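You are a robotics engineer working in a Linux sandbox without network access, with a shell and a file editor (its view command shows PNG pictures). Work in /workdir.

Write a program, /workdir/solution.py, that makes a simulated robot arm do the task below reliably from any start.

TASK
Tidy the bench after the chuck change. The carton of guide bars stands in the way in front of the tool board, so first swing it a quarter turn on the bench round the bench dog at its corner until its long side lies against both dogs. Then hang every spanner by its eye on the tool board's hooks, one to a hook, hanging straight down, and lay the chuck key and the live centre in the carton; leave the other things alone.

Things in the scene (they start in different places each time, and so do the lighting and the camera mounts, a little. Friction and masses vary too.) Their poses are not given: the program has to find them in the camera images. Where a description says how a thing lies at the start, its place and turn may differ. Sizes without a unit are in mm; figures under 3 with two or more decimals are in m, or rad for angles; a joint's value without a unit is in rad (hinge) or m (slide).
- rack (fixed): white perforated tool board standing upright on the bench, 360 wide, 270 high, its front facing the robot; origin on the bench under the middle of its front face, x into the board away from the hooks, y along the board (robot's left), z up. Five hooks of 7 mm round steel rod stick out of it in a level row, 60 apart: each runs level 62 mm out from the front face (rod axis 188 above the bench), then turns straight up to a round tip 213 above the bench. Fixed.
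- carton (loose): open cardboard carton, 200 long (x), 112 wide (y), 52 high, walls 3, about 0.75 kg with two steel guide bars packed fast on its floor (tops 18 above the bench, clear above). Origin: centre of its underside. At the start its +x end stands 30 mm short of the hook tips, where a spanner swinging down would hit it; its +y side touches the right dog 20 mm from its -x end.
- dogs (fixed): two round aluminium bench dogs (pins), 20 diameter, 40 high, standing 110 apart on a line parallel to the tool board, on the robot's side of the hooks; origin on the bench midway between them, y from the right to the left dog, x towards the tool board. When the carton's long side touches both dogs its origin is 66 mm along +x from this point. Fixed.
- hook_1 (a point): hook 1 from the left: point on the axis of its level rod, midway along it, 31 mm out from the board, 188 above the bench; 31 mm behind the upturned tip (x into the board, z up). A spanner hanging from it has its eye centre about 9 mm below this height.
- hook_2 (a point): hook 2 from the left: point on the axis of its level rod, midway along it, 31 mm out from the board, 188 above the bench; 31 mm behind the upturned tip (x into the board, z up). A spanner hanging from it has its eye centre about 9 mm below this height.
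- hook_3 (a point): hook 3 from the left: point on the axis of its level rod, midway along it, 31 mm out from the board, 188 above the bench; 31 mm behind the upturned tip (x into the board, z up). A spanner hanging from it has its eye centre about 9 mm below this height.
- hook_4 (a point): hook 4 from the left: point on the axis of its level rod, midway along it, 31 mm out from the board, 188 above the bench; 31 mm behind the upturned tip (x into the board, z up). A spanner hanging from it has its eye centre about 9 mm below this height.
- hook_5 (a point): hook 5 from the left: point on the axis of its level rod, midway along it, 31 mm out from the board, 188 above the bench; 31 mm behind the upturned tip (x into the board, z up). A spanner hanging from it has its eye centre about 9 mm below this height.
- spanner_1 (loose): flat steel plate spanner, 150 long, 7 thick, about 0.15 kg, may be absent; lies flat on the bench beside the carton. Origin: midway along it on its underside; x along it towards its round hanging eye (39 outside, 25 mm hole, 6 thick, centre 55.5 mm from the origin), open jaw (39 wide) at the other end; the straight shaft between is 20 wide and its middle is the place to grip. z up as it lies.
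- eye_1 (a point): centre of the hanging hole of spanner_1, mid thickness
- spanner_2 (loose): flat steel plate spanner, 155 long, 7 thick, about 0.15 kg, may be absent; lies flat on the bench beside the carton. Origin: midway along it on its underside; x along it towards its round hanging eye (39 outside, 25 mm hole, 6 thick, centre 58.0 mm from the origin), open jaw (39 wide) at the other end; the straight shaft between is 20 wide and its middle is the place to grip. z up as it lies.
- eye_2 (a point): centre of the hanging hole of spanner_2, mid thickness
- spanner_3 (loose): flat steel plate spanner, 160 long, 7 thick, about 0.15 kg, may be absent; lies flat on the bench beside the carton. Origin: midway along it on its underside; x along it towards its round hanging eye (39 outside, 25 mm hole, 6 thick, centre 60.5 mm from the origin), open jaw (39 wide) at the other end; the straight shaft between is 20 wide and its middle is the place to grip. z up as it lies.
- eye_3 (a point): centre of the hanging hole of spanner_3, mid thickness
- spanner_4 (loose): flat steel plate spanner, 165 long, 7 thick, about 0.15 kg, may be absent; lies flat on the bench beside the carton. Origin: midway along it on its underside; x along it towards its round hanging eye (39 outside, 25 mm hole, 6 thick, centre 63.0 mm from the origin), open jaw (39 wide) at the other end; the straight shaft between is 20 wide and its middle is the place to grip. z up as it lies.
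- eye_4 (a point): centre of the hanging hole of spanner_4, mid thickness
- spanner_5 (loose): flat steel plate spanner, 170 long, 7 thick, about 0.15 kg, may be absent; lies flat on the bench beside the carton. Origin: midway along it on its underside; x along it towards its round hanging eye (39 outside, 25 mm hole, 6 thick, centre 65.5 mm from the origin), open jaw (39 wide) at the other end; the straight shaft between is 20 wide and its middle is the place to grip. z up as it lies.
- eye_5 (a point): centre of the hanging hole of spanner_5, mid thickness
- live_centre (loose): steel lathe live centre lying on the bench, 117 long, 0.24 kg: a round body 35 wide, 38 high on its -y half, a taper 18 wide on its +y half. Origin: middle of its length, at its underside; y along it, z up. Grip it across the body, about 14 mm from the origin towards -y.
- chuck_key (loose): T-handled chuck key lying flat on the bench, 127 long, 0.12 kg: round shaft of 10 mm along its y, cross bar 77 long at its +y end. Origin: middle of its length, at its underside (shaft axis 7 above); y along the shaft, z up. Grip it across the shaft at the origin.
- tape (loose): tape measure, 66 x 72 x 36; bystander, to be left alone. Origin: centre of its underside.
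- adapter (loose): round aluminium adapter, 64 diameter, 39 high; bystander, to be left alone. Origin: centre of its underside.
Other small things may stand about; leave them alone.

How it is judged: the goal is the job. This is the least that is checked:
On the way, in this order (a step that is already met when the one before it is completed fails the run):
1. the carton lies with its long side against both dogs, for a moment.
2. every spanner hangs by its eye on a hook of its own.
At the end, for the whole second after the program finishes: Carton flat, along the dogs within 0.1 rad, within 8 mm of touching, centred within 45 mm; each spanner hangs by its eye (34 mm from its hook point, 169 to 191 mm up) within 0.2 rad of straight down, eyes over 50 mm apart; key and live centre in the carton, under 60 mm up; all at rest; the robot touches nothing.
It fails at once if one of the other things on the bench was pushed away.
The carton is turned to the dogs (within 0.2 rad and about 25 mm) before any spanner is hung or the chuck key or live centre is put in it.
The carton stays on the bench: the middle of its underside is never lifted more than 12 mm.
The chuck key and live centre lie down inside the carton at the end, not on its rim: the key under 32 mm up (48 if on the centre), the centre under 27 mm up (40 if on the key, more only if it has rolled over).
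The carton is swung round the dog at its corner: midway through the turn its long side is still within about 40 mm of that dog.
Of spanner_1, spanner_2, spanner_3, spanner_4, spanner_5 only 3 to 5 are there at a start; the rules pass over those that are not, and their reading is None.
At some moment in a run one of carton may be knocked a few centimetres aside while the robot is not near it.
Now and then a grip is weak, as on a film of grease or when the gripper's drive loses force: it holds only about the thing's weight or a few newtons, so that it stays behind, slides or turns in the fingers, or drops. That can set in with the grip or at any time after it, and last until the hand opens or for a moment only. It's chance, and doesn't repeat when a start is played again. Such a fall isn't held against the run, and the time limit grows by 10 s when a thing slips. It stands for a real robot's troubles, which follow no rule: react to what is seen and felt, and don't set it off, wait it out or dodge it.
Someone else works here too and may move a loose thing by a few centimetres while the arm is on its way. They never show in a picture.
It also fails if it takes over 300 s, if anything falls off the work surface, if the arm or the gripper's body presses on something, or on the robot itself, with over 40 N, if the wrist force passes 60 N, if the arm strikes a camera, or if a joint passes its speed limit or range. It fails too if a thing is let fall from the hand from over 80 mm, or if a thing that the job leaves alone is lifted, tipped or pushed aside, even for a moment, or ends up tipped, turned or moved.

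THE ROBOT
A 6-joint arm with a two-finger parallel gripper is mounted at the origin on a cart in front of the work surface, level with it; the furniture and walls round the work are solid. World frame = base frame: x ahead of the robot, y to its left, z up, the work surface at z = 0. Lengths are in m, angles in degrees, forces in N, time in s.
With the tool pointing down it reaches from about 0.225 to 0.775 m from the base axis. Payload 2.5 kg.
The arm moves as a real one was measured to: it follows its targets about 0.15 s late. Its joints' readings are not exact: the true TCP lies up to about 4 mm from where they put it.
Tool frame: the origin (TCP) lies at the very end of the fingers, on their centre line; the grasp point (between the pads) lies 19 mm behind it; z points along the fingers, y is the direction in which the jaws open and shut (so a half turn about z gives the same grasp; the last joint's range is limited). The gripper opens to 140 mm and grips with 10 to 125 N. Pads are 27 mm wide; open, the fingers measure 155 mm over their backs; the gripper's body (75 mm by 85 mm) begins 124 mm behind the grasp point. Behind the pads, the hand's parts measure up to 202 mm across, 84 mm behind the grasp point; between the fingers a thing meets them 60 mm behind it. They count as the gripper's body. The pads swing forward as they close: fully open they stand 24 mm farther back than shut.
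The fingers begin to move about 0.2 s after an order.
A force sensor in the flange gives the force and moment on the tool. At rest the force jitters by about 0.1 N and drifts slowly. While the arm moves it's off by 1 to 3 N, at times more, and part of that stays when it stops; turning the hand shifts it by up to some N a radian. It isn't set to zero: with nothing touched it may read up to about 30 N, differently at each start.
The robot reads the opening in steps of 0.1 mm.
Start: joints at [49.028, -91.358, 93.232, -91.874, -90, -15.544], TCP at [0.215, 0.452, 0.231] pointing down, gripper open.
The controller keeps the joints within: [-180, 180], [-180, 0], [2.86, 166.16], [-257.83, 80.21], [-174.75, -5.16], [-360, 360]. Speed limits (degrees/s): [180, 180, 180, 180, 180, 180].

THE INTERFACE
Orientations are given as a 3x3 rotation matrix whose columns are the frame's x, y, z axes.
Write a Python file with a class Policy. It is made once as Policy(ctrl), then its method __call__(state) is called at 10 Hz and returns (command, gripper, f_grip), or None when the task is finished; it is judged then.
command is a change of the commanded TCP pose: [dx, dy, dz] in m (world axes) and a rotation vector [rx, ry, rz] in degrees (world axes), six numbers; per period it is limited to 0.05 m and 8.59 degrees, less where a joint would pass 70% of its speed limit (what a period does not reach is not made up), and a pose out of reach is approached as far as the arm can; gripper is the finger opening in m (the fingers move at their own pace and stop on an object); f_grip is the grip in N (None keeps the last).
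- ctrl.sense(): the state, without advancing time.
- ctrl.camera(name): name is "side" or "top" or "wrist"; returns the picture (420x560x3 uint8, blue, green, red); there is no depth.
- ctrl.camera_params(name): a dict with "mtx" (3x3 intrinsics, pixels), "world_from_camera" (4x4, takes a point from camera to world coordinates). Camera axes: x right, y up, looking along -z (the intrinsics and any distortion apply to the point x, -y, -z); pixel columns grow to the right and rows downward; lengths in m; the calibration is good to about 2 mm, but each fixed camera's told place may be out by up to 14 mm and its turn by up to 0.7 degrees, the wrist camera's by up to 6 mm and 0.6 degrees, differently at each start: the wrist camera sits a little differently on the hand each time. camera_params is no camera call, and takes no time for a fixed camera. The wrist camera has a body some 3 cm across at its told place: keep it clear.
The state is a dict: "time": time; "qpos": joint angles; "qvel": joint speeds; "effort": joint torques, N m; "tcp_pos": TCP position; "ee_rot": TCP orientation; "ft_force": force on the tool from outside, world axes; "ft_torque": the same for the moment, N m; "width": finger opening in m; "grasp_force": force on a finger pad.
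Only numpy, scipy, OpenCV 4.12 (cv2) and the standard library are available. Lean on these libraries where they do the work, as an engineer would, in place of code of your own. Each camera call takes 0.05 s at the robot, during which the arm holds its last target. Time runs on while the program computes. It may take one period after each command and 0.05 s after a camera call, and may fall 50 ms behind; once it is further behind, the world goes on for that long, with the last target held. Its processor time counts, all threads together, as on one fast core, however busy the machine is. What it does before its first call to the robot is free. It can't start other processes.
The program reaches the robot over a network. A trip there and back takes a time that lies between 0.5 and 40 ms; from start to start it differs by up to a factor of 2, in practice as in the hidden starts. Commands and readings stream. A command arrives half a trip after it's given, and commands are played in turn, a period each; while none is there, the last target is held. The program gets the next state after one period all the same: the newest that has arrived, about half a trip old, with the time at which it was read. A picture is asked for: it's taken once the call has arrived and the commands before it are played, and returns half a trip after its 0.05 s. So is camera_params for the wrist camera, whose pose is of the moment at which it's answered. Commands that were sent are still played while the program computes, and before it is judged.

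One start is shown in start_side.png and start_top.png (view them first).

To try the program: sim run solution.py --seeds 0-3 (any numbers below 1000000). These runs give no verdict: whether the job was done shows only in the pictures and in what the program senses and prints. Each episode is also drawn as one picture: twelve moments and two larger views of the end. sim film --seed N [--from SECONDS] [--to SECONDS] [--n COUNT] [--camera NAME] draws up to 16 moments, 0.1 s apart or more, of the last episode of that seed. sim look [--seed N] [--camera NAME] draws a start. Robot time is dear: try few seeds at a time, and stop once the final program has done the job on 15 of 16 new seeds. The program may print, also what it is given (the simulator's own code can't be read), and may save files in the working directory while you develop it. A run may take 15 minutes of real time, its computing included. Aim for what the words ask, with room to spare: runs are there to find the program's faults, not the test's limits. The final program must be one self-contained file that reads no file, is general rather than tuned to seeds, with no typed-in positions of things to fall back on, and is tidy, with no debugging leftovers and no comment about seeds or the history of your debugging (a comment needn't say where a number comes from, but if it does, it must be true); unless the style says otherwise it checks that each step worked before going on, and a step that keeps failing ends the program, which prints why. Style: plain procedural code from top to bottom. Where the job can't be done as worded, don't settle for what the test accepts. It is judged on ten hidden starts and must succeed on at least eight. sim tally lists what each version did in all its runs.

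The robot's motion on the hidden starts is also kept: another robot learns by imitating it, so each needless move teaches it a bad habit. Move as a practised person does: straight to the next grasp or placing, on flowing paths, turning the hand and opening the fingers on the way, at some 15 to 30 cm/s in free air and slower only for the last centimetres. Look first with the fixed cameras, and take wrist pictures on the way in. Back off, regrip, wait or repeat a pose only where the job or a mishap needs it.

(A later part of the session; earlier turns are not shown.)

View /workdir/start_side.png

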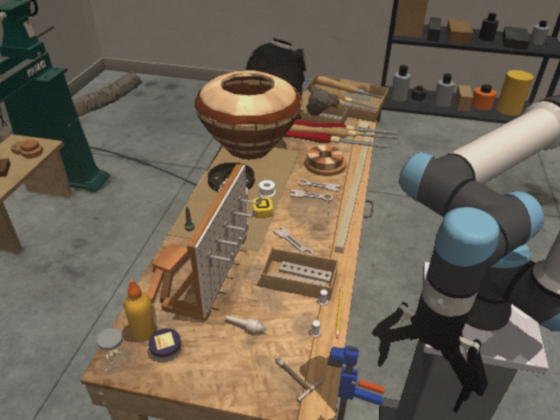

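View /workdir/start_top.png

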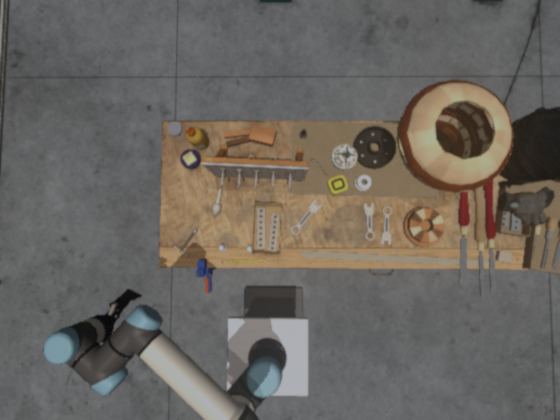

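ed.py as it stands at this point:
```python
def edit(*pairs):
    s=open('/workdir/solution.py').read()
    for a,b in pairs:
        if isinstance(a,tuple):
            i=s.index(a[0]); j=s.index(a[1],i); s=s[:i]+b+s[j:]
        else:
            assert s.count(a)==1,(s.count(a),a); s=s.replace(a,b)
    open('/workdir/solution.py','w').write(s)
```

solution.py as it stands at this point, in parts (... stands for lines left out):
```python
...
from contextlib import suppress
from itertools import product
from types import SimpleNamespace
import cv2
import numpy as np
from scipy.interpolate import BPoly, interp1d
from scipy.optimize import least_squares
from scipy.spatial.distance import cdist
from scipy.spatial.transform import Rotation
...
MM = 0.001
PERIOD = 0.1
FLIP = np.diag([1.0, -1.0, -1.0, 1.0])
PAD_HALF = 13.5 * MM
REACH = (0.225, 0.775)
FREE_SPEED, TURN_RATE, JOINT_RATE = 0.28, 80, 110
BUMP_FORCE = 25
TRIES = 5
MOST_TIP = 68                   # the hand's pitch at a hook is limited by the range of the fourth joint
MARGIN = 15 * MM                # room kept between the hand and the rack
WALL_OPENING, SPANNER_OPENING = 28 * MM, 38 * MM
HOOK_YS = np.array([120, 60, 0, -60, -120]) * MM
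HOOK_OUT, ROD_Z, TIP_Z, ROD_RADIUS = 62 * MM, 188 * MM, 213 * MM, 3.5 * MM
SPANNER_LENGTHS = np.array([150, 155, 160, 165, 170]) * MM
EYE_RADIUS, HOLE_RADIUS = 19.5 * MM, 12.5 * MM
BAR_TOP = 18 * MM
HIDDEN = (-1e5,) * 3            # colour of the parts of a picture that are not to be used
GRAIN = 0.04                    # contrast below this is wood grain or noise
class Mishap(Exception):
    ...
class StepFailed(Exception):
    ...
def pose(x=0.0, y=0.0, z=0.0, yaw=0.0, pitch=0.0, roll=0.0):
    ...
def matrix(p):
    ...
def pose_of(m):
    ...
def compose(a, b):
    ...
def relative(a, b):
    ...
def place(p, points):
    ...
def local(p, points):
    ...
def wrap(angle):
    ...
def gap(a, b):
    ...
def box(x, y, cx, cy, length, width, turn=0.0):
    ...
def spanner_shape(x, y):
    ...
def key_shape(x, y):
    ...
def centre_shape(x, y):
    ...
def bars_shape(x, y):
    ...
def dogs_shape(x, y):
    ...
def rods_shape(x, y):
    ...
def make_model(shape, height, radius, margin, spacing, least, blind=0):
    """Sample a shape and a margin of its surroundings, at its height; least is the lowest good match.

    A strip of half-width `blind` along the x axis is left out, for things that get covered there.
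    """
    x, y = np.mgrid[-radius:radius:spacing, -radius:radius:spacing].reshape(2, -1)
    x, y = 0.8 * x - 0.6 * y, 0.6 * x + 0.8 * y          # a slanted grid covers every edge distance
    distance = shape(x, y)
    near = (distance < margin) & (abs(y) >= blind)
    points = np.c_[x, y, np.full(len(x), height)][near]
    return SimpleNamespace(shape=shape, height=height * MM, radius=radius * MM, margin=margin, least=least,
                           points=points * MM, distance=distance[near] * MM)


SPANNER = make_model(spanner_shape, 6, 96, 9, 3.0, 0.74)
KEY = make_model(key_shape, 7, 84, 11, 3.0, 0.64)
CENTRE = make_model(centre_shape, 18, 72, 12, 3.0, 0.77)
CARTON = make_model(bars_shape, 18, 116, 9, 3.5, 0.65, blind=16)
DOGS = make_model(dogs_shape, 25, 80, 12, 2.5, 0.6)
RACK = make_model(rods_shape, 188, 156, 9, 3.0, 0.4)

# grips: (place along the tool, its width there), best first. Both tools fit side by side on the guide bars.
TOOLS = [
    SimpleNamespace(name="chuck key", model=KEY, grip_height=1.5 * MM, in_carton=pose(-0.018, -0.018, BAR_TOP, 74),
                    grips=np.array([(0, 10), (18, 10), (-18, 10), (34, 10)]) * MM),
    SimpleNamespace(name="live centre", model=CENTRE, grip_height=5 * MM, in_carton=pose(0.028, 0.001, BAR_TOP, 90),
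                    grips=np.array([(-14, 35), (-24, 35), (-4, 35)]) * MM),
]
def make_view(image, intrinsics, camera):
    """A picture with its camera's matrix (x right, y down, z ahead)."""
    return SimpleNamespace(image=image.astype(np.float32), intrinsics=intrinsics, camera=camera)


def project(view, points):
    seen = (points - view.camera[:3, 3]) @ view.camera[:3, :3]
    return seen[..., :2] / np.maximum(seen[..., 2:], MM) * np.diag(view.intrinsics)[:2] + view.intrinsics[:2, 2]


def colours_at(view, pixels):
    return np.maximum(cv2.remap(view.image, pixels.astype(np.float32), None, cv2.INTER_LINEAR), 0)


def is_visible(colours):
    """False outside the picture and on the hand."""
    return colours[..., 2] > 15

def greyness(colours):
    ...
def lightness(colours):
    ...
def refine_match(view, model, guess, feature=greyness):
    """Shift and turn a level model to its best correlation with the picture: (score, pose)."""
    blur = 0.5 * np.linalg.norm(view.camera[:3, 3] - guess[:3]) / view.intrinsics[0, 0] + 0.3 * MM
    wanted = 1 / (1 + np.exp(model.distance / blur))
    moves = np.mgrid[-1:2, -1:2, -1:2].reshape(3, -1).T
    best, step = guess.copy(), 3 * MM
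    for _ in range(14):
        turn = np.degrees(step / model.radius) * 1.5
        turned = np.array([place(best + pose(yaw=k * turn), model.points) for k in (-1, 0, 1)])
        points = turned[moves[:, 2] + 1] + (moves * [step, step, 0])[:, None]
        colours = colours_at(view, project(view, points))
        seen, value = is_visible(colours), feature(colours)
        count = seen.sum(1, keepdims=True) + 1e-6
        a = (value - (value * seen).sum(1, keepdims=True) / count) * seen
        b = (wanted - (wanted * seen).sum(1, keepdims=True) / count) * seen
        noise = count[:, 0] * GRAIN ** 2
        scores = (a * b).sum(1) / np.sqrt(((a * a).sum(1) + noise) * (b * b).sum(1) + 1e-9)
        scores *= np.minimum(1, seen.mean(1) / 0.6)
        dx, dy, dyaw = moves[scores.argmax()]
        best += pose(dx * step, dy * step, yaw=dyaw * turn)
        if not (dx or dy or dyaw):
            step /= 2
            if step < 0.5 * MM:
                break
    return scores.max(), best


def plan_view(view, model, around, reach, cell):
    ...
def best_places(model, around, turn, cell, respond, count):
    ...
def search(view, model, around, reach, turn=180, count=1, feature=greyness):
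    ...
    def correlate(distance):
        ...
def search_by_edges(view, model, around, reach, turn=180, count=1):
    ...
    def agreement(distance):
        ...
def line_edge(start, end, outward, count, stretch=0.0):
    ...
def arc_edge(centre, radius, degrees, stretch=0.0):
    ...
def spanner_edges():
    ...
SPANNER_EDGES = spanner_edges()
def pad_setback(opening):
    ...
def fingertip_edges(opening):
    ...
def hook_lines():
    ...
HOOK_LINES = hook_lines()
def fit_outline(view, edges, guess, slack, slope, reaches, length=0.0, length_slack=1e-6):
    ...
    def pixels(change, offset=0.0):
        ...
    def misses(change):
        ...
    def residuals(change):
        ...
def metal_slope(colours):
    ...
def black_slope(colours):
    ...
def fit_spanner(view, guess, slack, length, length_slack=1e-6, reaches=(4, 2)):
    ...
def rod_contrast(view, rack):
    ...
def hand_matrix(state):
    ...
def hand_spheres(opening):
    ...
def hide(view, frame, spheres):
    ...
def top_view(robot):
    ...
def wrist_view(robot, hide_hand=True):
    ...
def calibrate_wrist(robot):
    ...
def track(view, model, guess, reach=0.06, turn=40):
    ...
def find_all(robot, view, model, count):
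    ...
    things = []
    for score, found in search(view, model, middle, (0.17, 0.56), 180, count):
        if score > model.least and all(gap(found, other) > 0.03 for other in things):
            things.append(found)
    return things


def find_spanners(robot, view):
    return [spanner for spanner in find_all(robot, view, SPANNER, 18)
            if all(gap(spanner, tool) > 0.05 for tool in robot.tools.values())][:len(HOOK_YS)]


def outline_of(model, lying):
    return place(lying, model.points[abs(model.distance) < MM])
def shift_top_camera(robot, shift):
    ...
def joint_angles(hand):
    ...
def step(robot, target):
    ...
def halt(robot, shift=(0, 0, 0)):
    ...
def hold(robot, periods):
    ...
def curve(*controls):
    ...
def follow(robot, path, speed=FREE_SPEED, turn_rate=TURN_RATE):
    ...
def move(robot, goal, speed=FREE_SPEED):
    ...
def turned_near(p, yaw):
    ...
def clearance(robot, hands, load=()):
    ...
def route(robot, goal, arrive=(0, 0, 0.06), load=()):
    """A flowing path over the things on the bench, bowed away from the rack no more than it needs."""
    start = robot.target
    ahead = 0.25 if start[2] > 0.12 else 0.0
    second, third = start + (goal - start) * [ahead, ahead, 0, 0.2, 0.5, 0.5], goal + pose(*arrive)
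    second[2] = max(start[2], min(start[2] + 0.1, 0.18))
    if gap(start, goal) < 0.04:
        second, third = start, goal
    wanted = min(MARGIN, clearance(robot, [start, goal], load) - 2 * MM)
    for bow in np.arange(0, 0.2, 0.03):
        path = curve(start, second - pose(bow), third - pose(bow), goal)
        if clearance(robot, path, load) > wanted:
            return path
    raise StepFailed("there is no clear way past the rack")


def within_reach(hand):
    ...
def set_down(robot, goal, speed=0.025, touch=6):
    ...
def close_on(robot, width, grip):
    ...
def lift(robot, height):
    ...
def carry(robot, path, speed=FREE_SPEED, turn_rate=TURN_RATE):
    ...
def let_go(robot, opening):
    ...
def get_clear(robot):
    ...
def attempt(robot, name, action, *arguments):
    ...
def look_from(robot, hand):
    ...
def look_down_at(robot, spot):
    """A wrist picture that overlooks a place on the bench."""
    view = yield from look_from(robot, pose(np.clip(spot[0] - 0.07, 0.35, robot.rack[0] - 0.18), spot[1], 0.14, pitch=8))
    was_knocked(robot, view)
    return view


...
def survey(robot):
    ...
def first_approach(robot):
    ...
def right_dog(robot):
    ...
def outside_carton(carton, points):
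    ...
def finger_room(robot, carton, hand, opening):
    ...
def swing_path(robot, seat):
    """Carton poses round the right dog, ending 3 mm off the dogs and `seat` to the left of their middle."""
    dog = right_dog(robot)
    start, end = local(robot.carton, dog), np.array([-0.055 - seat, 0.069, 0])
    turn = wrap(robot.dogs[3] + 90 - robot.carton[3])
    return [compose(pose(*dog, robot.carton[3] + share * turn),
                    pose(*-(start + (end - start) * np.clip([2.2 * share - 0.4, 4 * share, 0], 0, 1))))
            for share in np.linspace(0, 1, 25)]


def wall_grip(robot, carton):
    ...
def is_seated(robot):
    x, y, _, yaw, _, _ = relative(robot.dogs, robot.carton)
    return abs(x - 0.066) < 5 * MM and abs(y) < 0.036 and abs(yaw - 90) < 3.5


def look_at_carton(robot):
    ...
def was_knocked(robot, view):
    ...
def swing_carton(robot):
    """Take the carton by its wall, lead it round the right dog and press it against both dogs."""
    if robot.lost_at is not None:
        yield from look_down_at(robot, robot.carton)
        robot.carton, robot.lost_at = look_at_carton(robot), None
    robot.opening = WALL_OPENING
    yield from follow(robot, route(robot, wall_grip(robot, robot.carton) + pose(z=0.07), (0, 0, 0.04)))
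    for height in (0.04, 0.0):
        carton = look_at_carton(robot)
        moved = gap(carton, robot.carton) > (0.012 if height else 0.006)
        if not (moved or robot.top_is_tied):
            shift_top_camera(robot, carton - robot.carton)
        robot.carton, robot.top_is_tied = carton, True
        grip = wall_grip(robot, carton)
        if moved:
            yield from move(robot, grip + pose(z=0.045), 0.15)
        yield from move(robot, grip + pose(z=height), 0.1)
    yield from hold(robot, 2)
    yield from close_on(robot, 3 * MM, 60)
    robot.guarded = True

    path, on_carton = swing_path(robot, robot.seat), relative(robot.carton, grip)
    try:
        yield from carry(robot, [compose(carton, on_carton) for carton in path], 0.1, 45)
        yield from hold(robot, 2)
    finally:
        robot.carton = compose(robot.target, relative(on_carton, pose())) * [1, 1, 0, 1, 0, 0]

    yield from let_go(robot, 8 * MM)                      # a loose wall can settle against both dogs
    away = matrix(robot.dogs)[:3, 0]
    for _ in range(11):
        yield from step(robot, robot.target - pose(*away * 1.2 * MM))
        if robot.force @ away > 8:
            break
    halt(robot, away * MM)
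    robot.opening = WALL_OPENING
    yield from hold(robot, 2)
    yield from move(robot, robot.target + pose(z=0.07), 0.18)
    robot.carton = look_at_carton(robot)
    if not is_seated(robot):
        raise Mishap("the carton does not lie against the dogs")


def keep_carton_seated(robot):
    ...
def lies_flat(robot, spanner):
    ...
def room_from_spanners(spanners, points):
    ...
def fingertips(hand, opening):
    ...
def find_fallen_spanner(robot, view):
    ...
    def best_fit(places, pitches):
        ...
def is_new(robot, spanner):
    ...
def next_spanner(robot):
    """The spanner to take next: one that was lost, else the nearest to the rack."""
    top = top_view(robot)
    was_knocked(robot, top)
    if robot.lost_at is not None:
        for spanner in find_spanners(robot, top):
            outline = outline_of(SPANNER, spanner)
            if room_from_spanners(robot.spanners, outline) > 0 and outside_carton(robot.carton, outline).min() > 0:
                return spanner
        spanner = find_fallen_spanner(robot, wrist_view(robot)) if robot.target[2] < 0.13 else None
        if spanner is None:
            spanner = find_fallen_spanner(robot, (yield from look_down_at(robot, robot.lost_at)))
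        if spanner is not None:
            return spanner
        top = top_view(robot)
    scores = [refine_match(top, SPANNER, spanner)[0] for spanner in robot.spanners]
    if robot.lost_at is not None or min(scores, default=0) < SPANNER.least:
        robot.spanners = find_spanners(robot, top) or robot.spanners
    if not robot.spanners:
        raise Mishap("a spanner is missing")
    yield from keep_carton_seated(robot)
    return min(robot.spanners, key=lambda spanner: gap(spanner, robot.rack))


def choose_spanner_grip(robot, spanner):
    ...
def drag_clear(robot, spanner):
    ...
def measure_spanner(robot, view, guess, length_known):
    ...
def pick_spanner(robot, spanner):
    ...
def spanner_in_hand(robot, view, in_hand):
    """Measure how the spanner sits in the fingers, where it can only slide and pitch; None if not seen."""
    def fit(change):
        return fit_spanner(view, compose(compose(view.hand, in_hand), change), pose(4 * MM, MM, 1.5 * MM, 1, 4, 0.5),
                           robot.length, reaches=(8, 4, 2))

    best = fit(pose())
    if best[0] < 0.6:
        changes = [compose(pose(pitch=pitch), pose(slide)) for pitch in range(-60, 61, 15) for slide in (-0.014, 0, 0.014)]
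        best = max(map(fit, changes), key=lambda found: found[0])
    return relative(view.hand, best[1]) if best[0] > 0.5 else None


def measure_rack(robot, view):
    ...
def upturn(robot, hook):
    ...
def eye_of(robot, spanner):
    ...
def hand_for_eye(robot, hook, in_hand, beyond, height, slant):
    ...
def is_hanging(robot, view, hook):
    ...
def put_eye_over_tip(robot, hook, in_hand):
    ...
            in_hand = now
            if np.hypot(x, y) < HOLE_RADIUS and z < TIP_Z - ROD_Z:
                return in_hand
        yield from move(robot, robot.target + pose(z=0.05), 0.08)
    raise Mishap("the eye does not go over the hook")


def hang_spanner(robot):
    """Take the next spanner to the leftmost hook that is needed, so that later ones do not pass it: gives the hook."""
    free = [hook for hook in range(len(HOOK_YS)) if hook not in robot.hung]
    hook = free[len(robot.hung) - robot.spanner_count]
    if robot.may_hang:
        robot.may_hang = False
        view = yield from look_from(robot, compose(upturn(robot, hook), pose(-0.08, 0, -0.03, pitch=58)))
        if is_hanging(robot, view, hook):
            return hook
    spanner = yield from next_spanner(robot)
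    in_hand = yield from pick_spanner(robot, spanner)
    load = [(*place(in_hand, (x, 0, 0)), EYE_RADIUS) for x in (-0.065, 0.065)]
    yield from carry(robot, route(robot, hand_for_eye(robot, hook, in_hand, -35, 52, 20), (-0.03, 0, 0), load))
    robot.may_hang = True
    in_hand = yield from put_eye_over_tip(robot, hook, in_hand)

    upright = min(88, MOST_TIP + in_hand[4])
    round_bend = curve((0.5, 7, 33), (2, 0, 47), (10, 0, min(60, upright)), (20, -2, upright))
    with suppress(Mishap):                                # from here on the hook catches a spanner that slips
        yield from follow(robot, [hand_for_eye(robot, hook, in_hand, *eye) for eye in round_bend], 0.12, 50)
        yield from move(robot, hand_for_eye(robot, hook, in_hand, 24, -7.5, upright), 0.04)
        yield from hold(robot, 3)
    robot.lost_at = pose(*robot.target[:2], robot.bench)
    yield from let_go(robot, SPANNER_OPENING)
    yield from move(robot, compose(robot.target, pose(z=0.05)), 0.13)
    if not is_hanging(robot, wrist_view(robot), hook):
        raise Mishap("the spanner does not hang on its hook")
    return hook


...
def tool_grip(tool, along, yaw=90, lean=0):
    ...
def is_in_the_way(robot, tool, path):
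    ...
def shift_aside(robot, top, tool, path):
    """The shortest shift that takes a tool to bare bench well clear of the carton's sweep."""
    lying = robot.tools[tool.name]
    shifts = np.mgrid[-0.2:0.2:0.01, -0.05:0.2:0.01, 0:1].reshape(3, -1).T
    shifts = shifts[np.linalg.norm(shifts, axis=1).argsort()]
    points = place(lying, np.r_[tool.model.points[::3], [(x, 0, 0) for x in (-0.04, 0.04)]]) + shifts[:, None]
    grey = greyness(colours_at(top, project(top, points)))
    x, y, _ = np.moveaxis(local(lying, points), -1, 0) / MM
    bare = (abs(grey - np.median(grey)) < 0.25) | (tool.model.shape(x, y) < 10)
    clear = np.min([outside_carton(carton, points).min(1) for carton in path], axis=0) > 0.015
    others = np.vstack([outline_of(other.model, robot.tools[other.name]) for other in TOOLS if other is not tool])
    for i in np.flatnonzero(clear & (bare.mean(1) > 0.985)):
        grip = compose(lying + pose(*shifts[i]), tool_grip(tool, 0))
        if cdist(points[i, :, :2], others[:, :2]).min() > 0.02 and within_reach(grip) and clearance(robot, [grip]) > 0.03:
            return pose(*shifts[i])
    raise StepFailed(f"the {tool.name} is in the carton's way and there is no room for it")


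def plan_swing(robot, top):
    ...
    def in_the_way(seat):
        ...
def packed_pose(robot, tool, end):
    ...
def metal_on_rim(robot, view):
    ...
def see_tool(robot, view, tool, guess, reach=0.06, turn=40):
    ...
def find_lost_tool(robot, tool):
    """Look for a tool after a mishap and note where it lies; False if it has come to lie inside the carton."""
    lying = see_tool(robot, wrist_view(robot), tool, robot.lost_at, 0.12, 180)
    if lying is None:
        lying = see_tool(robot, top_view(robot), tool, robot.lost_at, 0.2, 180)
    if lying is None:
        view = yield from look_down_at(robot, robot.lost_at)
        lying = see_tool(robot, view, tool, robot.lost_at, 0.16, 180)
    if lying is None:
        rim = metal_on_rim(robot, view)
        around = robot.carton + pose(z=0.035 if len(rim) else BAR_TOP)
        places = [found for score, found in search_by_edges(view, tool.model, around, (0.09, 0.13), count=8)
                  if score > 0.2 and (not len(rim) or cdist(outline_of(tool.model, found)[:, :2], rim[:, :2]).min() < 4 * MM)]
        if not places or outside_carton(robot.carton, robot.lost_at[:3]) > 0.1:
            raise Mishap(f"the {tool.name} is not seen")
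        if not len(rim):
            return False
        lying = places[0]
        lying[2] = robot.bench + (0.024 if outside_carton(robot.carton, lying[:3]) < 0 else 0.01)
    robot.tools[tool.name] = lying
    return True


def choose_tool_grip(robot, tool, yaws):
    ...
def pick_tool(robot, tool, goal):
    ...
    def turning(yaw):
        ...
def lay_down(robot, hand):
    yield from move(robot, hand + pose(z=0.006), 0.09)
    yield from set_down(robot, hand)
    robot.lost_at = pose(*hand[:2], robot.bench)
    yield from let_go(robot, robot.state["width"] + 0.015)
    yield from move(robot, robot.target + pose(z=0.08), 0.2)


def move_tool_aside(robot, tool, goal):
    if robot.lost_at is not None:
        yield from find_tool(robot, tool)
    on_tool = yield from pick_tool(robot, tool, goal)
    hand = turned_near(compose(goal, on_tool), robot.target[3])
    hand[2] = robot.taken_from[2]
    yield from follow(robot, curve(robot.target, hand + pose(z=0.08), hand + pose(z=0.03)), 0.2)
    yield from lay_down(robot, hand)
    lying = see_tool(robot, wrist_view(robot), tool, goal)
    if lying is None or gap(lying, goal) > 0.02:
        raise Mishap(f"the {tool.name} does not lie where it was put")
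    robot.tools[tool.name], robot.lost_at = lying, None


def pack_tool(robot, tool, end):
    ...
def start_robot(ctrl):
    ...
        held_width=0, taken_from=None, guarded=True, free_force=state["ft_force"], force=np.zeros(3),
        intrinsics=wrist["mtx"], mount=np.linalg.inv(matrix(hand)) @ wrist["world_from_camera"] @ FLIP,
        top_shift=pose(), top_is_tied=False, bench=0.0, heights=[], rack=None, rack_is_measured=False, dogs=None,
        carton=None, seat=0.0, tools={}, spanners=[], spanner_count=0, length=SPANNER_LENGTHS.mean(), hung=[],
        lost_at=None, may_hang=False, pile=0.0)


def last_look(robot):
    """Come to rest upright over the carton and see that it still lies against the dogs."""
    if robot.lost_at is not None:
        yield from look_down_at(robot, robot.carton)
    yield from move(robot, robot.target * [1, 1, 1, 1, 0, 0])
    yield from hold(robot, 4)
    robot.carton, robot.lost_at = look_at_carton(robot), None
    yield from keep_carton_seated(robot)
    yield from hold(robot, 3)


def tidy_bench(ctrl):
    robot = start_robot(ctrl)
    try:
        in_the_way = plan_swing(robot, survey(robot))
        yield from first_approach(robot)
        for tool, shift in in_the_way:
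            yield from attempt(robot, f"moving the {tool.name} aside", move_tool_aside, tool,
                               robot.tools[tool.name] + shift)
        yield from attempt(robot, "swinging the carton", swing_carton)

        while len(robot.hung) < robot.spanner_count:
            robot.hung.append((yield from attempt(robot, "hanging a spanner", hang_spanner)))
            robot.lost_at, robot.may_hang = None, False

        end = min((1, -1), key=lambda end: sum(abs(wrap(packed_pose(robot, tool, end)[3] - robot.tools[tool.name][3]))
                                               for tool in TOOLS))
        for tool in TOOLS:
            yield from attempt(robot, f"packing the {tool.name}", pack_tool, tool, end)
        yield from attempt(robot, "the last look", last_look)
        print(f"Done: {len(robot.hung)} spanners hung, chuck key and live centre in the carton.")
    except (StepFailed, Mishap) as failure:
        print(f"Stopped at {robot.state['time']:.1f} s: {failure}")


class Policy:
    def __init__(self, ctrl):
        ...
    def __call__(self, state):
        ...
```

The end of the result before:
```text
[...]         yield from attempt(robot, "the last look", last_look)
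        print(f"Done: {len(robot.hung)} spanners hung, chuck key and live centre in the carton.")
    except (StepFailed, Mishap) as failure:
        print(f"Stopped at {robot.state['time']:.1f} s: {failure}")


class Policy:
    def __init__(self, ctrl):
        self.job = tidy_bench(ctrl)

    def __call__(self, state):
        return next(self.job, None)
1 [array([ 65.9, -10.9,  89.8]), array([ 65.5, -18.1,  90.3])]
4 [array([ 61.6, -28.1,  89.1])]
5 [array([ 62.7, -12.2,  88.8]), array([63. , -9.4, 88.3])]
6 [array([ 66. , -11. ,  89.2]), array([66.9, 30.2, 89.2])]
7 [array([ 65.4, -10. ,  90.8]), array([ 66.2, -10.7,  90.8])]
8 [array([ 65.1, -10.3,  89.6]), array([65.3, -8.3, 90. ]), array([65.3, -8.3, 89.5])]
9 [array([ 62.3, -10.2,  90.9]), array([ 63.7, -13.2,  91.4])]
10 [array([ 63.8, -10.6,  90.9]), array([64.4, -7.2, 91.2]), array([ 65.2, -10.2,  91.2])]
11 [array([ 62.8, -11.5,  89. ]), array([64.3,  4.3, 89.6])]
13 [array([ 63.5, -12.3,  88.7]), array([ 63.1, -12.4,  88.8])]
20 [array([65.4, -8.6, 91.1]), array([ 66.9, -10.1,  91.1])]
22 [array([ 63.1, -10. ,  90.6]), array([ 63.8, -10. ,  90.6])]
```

```bash
cd /workdir; python3 - <<'E'
from ed import edit
edit(("""    if robot.lost_at is not None:
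        yield from find_tool(robot, tool)
""","""    if robot.lost_at is not None and not (yield from find_lost_tool(robot, tool)):
        raise StepFailed(f"the {tool.name} fell into the carton before it was turned")
"""),
("turned_near(compose(goal, on_tool), robot.target[3])","turned_near(compose(goal, on_tool), np.clip(robot.target[3], -135, 135))"),
("def move_tool_aside(robot, tool, goal):\n",'def move_tool_aside(robot, tool, goal):\n    """Set a tool down on the bench outside the carton\'s sweep."""\n'),
("return abs(x - 0.066) < 5 * MM and","return 0.057 < x < 0.0705 and"),
("ending 3 mm off","ending 2 mm off"),("-0.055 - seat, 0.069, 0","-0.055 - seat, 0.068, 0"),
("""    for _ in range(11):
        yield from step(robot, robot.target - pose(*away * 1.2 * MM))
        if robot.force @ away > 8:
            break
""","""    for _ in range(14):
        yield from step(robot, robot.target - pose(*away * 1.2 * MM))
        pressed = robot.force @ away > 8
        if pressed:
            break
"""),
('''        raise Mishap("the carton does not lie against the dogs")
''','''        raise Mishap("the carton does not lie against the dogs")
    if pressed:                                           # the carton now shows exactly where the dogs stand
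        robot.dogs = compose(robot.dogs, pose(relative(robot.dogs, robot.carton)[0] - 0.066))
'''),
("def find_spanners(robot, view):\n    return [spanner for spanner in find_all(robot, view, SPANNER, 18)","def find_spanners(robot, view, count=24):\n    return [spanner for spanner in find_all(robot, view, SPANNER, count)"),
("        while len(robot.hung) < robot.spanner_count:","        while spanners_remain(robot):"),
("def hang_spanner(",'''def spanners_remain(robot):
    """Whether there is more to hang; once all that were counted hang, the bench is checked for others."""
    if len(robot.hung) == robot.spanner_count < len(HOOK_YS):
        robot.spanners = find_spanners(robot, top_view(robot), 8)
        robot.spanner_count += bool(robot.spanners)
    return len(robot.hung) < robot.spanner_count


def hang_spanner('''),
("""    wanted = min(MARGIN, clearance(robot, [start, goal], load) - 2 * MM)
    for bow in np.arange(0, 0.2, 0.03):
""","""    room = min(MARGIN, clearance(robot, [start, goal], load) - 2 * MM)
    for wanted, bow in product((room, min(room, 0)), np.arange(0, 0.2, 0.03)):
"""),
("    view = yield from look_from(robot, pose(np.clip(spot[0] - 0.07, 0.35, robot.rack[0] - 0.18), spot[1], 0.14, pitch=8))",
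 "    x = np.clip(spot[0] - 0.07, 0.35, robot.rack[0] - 0.18)\n    view = yield from look_from(robot, pose(x, spot[1], 0.14, pitch=8))"),
("pose(slide)) for pitch in range(-60, 61, 15) for slide","pose(slide))\n                   for pitch in range(-60, 61, 15) for slide"),
("        if cdist(points[i, :, :2], others[:, :2]).min() > 0.02 and within_reach(grip) and clearance(robot, [grip]) > 0.03:",
 "        if (cdist(points[i, :, :2], others[:, :2]).min() > 0.02 and within_reach(grip)\n                and clearance(robot, [grip]) > 0.03):"),
("""count=8)
                  if score > 0.2 and (not len(rim) or cdist(outline_of(tool.model, found)[:, :2], rim[:, :2]).min() < 4 * MM)]
""","""count=8)
                  if score > 0.2]
        if len(rim):
            places = [p for p in places if cdist(outline_of(tool.model, p)[:, :2], rim[:, :2]).min() < 4 * MM]
"""),
(("    return SimpleNamespace(\n        ctrl=ctrl","def last_look"),'''    return SimpleNamespace(
        ctrl=ctrl, state=state,
        # motion: the last targets, the smoothed pose sent to the arm, and the force beyond the sensor's offset
        target=hand, recent=[hand] * 4, sent=hand, guarded=True, free_force=state["ft_force"], force=np.zeros(3),
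        # gripper: an opening under held_width means the load is gone; lost_at is where to look after a mishap
        opening=state["width"], grip=60, held_width=0, taken_from=None, lost_at=None,
        # cameras
        intrinsics=wrist["mtx"], mount=np.linalg.inv(matrix(hand)) @ wrist["world_from_camera"] @ FLIP,
        top_shift=pose(), top_is_tied=False,
        # fixed things: bench is its height as the arm reads it, the median of the heights measured so far
        bench=0.0, heights=[], rack=None, rack_is_measured=False, dogs=None,
        # loose things: length is that of the spanner being handled, hung lists the hooks in use
        carton=None, seat=0.0, tools={}, pile=0.0,
        spanners=[], spanner_count=0, length=SPANNER_LENGTHS.mean(), hung=[], may_hang=False)


'''))
import ast,builtins,solution
t=ast.parse(open('solution.py').read())
for f in t.body:
    if isinstance(f,ast.FunctionDef):
        loc={n.id for n in ast.walk(f) if isinstance(n,ast.Name) and isinstance(n.ctx,ast.Store)}|{n.arg for n in ast.walk(f) if isinstance(n,ast.arg)}|{n.name for n in ast.walk(f) if isinstance(n,(ast.FunctionDef,ast.ExceptHandler))}
        for n in ast.walk(f):
            if isinstance(n,ast.Name) and n.id not in loc and not hasattr(solution,n.id) and not hasattr(builtins,n.id): print('undefined',f.name,n.id)
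used={n.id for n in ast.walk(t) if isinstance(n,ast.Name) and isinstance(n.ctx,ast.Load)}
print('unused',[k for k in vars(solution) if k not in used and k[0]!='_'])
E
sim run solution.py --seeds 100-107 | sed 's/(forces smoothed.*limit)//' | grep -v printed:
```

```text
unused ['Policy']
seed 100: ran (73.3 s, 1.64 s of it while the program computed)
  peaks : {'wrist_N': 21.62, 'joint_speed': 0.62}; upsets: ['carton knocked at 20.6 s']
    39.9 s: the carton has been knocked aside
    Done: 4 spanners hung, chuck key and live centre in the carton.
seed 101: ran (83.98 s, 1.74 s of it while the program computed)
  peaks : {'wrist_N': 16.5, 'joint_speed': 0.62}; upsets: ['carton knocked at 34.5 s']
    67.1 s, packing the chuck key: it slipped out of the fingers
    Done: 5 spanners hung, chuck key and live centre in the carton.
seed 102: stopped at 73.83 s: the force at the wrist passed 60 N (73.83 s, 1.87 s of it while the program computed)
  peaks : {'wrist_N': 60.29, 'joint_speed': 0.61}; upsets: ['spanner_1 was moved 26 mm at 10.2 s', 'carton knocked at 61.9 s']
    68.0 s, packing the live centre: the live centre lies on the carton's rim
    71.2 s: the carton has been knocked aside
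seed 103: ran (63.93 s, 1.97 s of it while the program computed)
  peaks : {'wrist_N': 23.65, 'joint_speed': 0.61}; upsets: ['spanner_3 was moved 18 mm at 3.4 s', 'carton knocked at 37.7 s']
    45.4 s, packing the chuck key: the chuck key lies on the carton's rim
    55.8 s: the carton has been knocked aside
    Done: 3 spanners hung, chuck key and live centre in the carton.
seed 104: ran (68.78 s, 1.85 s of it while the program computed)
  peaks : {'wrist_N': 19.26, 'joint_speed': 0.62}; upsets: ['carton knocked at 31.8 s']
    Done: 4 spanners hung, chuck key and live centre in the carton.
seed 105: ran (69.96 s, 1.65 s of it while the program computed)
  peaks : {'wrist_N': 19.1, 'joint_speed': 0.59}; upsets: ['spanner_1 was moved 29 mm at 20.7 s', 'carton knocked at 50.5 s']
    5.9 s, moving the chuck key aside: it slipped out of the fingers
    Done: 3 spanners hung, chuck key and live centre in the carton.
seed 106: ran (84.95 s, 1.6 s of it while the program computed)
  peaks : {'wrist_N': 21.58, 'joint_speed': 0.63}; upsets: ['carton knocked at 55.9 s']
    62.2 s: the carton has been knocked aside
    Done: 5 spanners hung, chuck key and live centre in the carton.
seed 107: ran (86.8 s, 1.45 s of it while the program computed)
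  peaks : {'wrist_N': 19.29, 'joint_speed': 0.63}; upsets: ['carton knocked at 20.6 s']
    52.3 s: the carton has been knocked aside
    Done: 5 spanners hung, chuck key and live centre in the carton.
seed 100 drawn, picture: /workdir/pics/film_57_100.png
seed 101 drawn, picture: /workdir/pics/film_57_101.png
seed 102 drawn, picture: /workdir/pics/film_57_102.png
seed 103 drawn, picture: /workdir/pics/film_57_103.png
seed 104 drawn, picture: /workdir/pics/film_57_104.png
seed 105 drawn, picture: /workdir/pics/film_57_105.png
seed 106 drawn, picture: /workdir/pics/film_57_106.png
seed 107 drawn, picture: /workdir/pics/film_57_107.png
8 run
```

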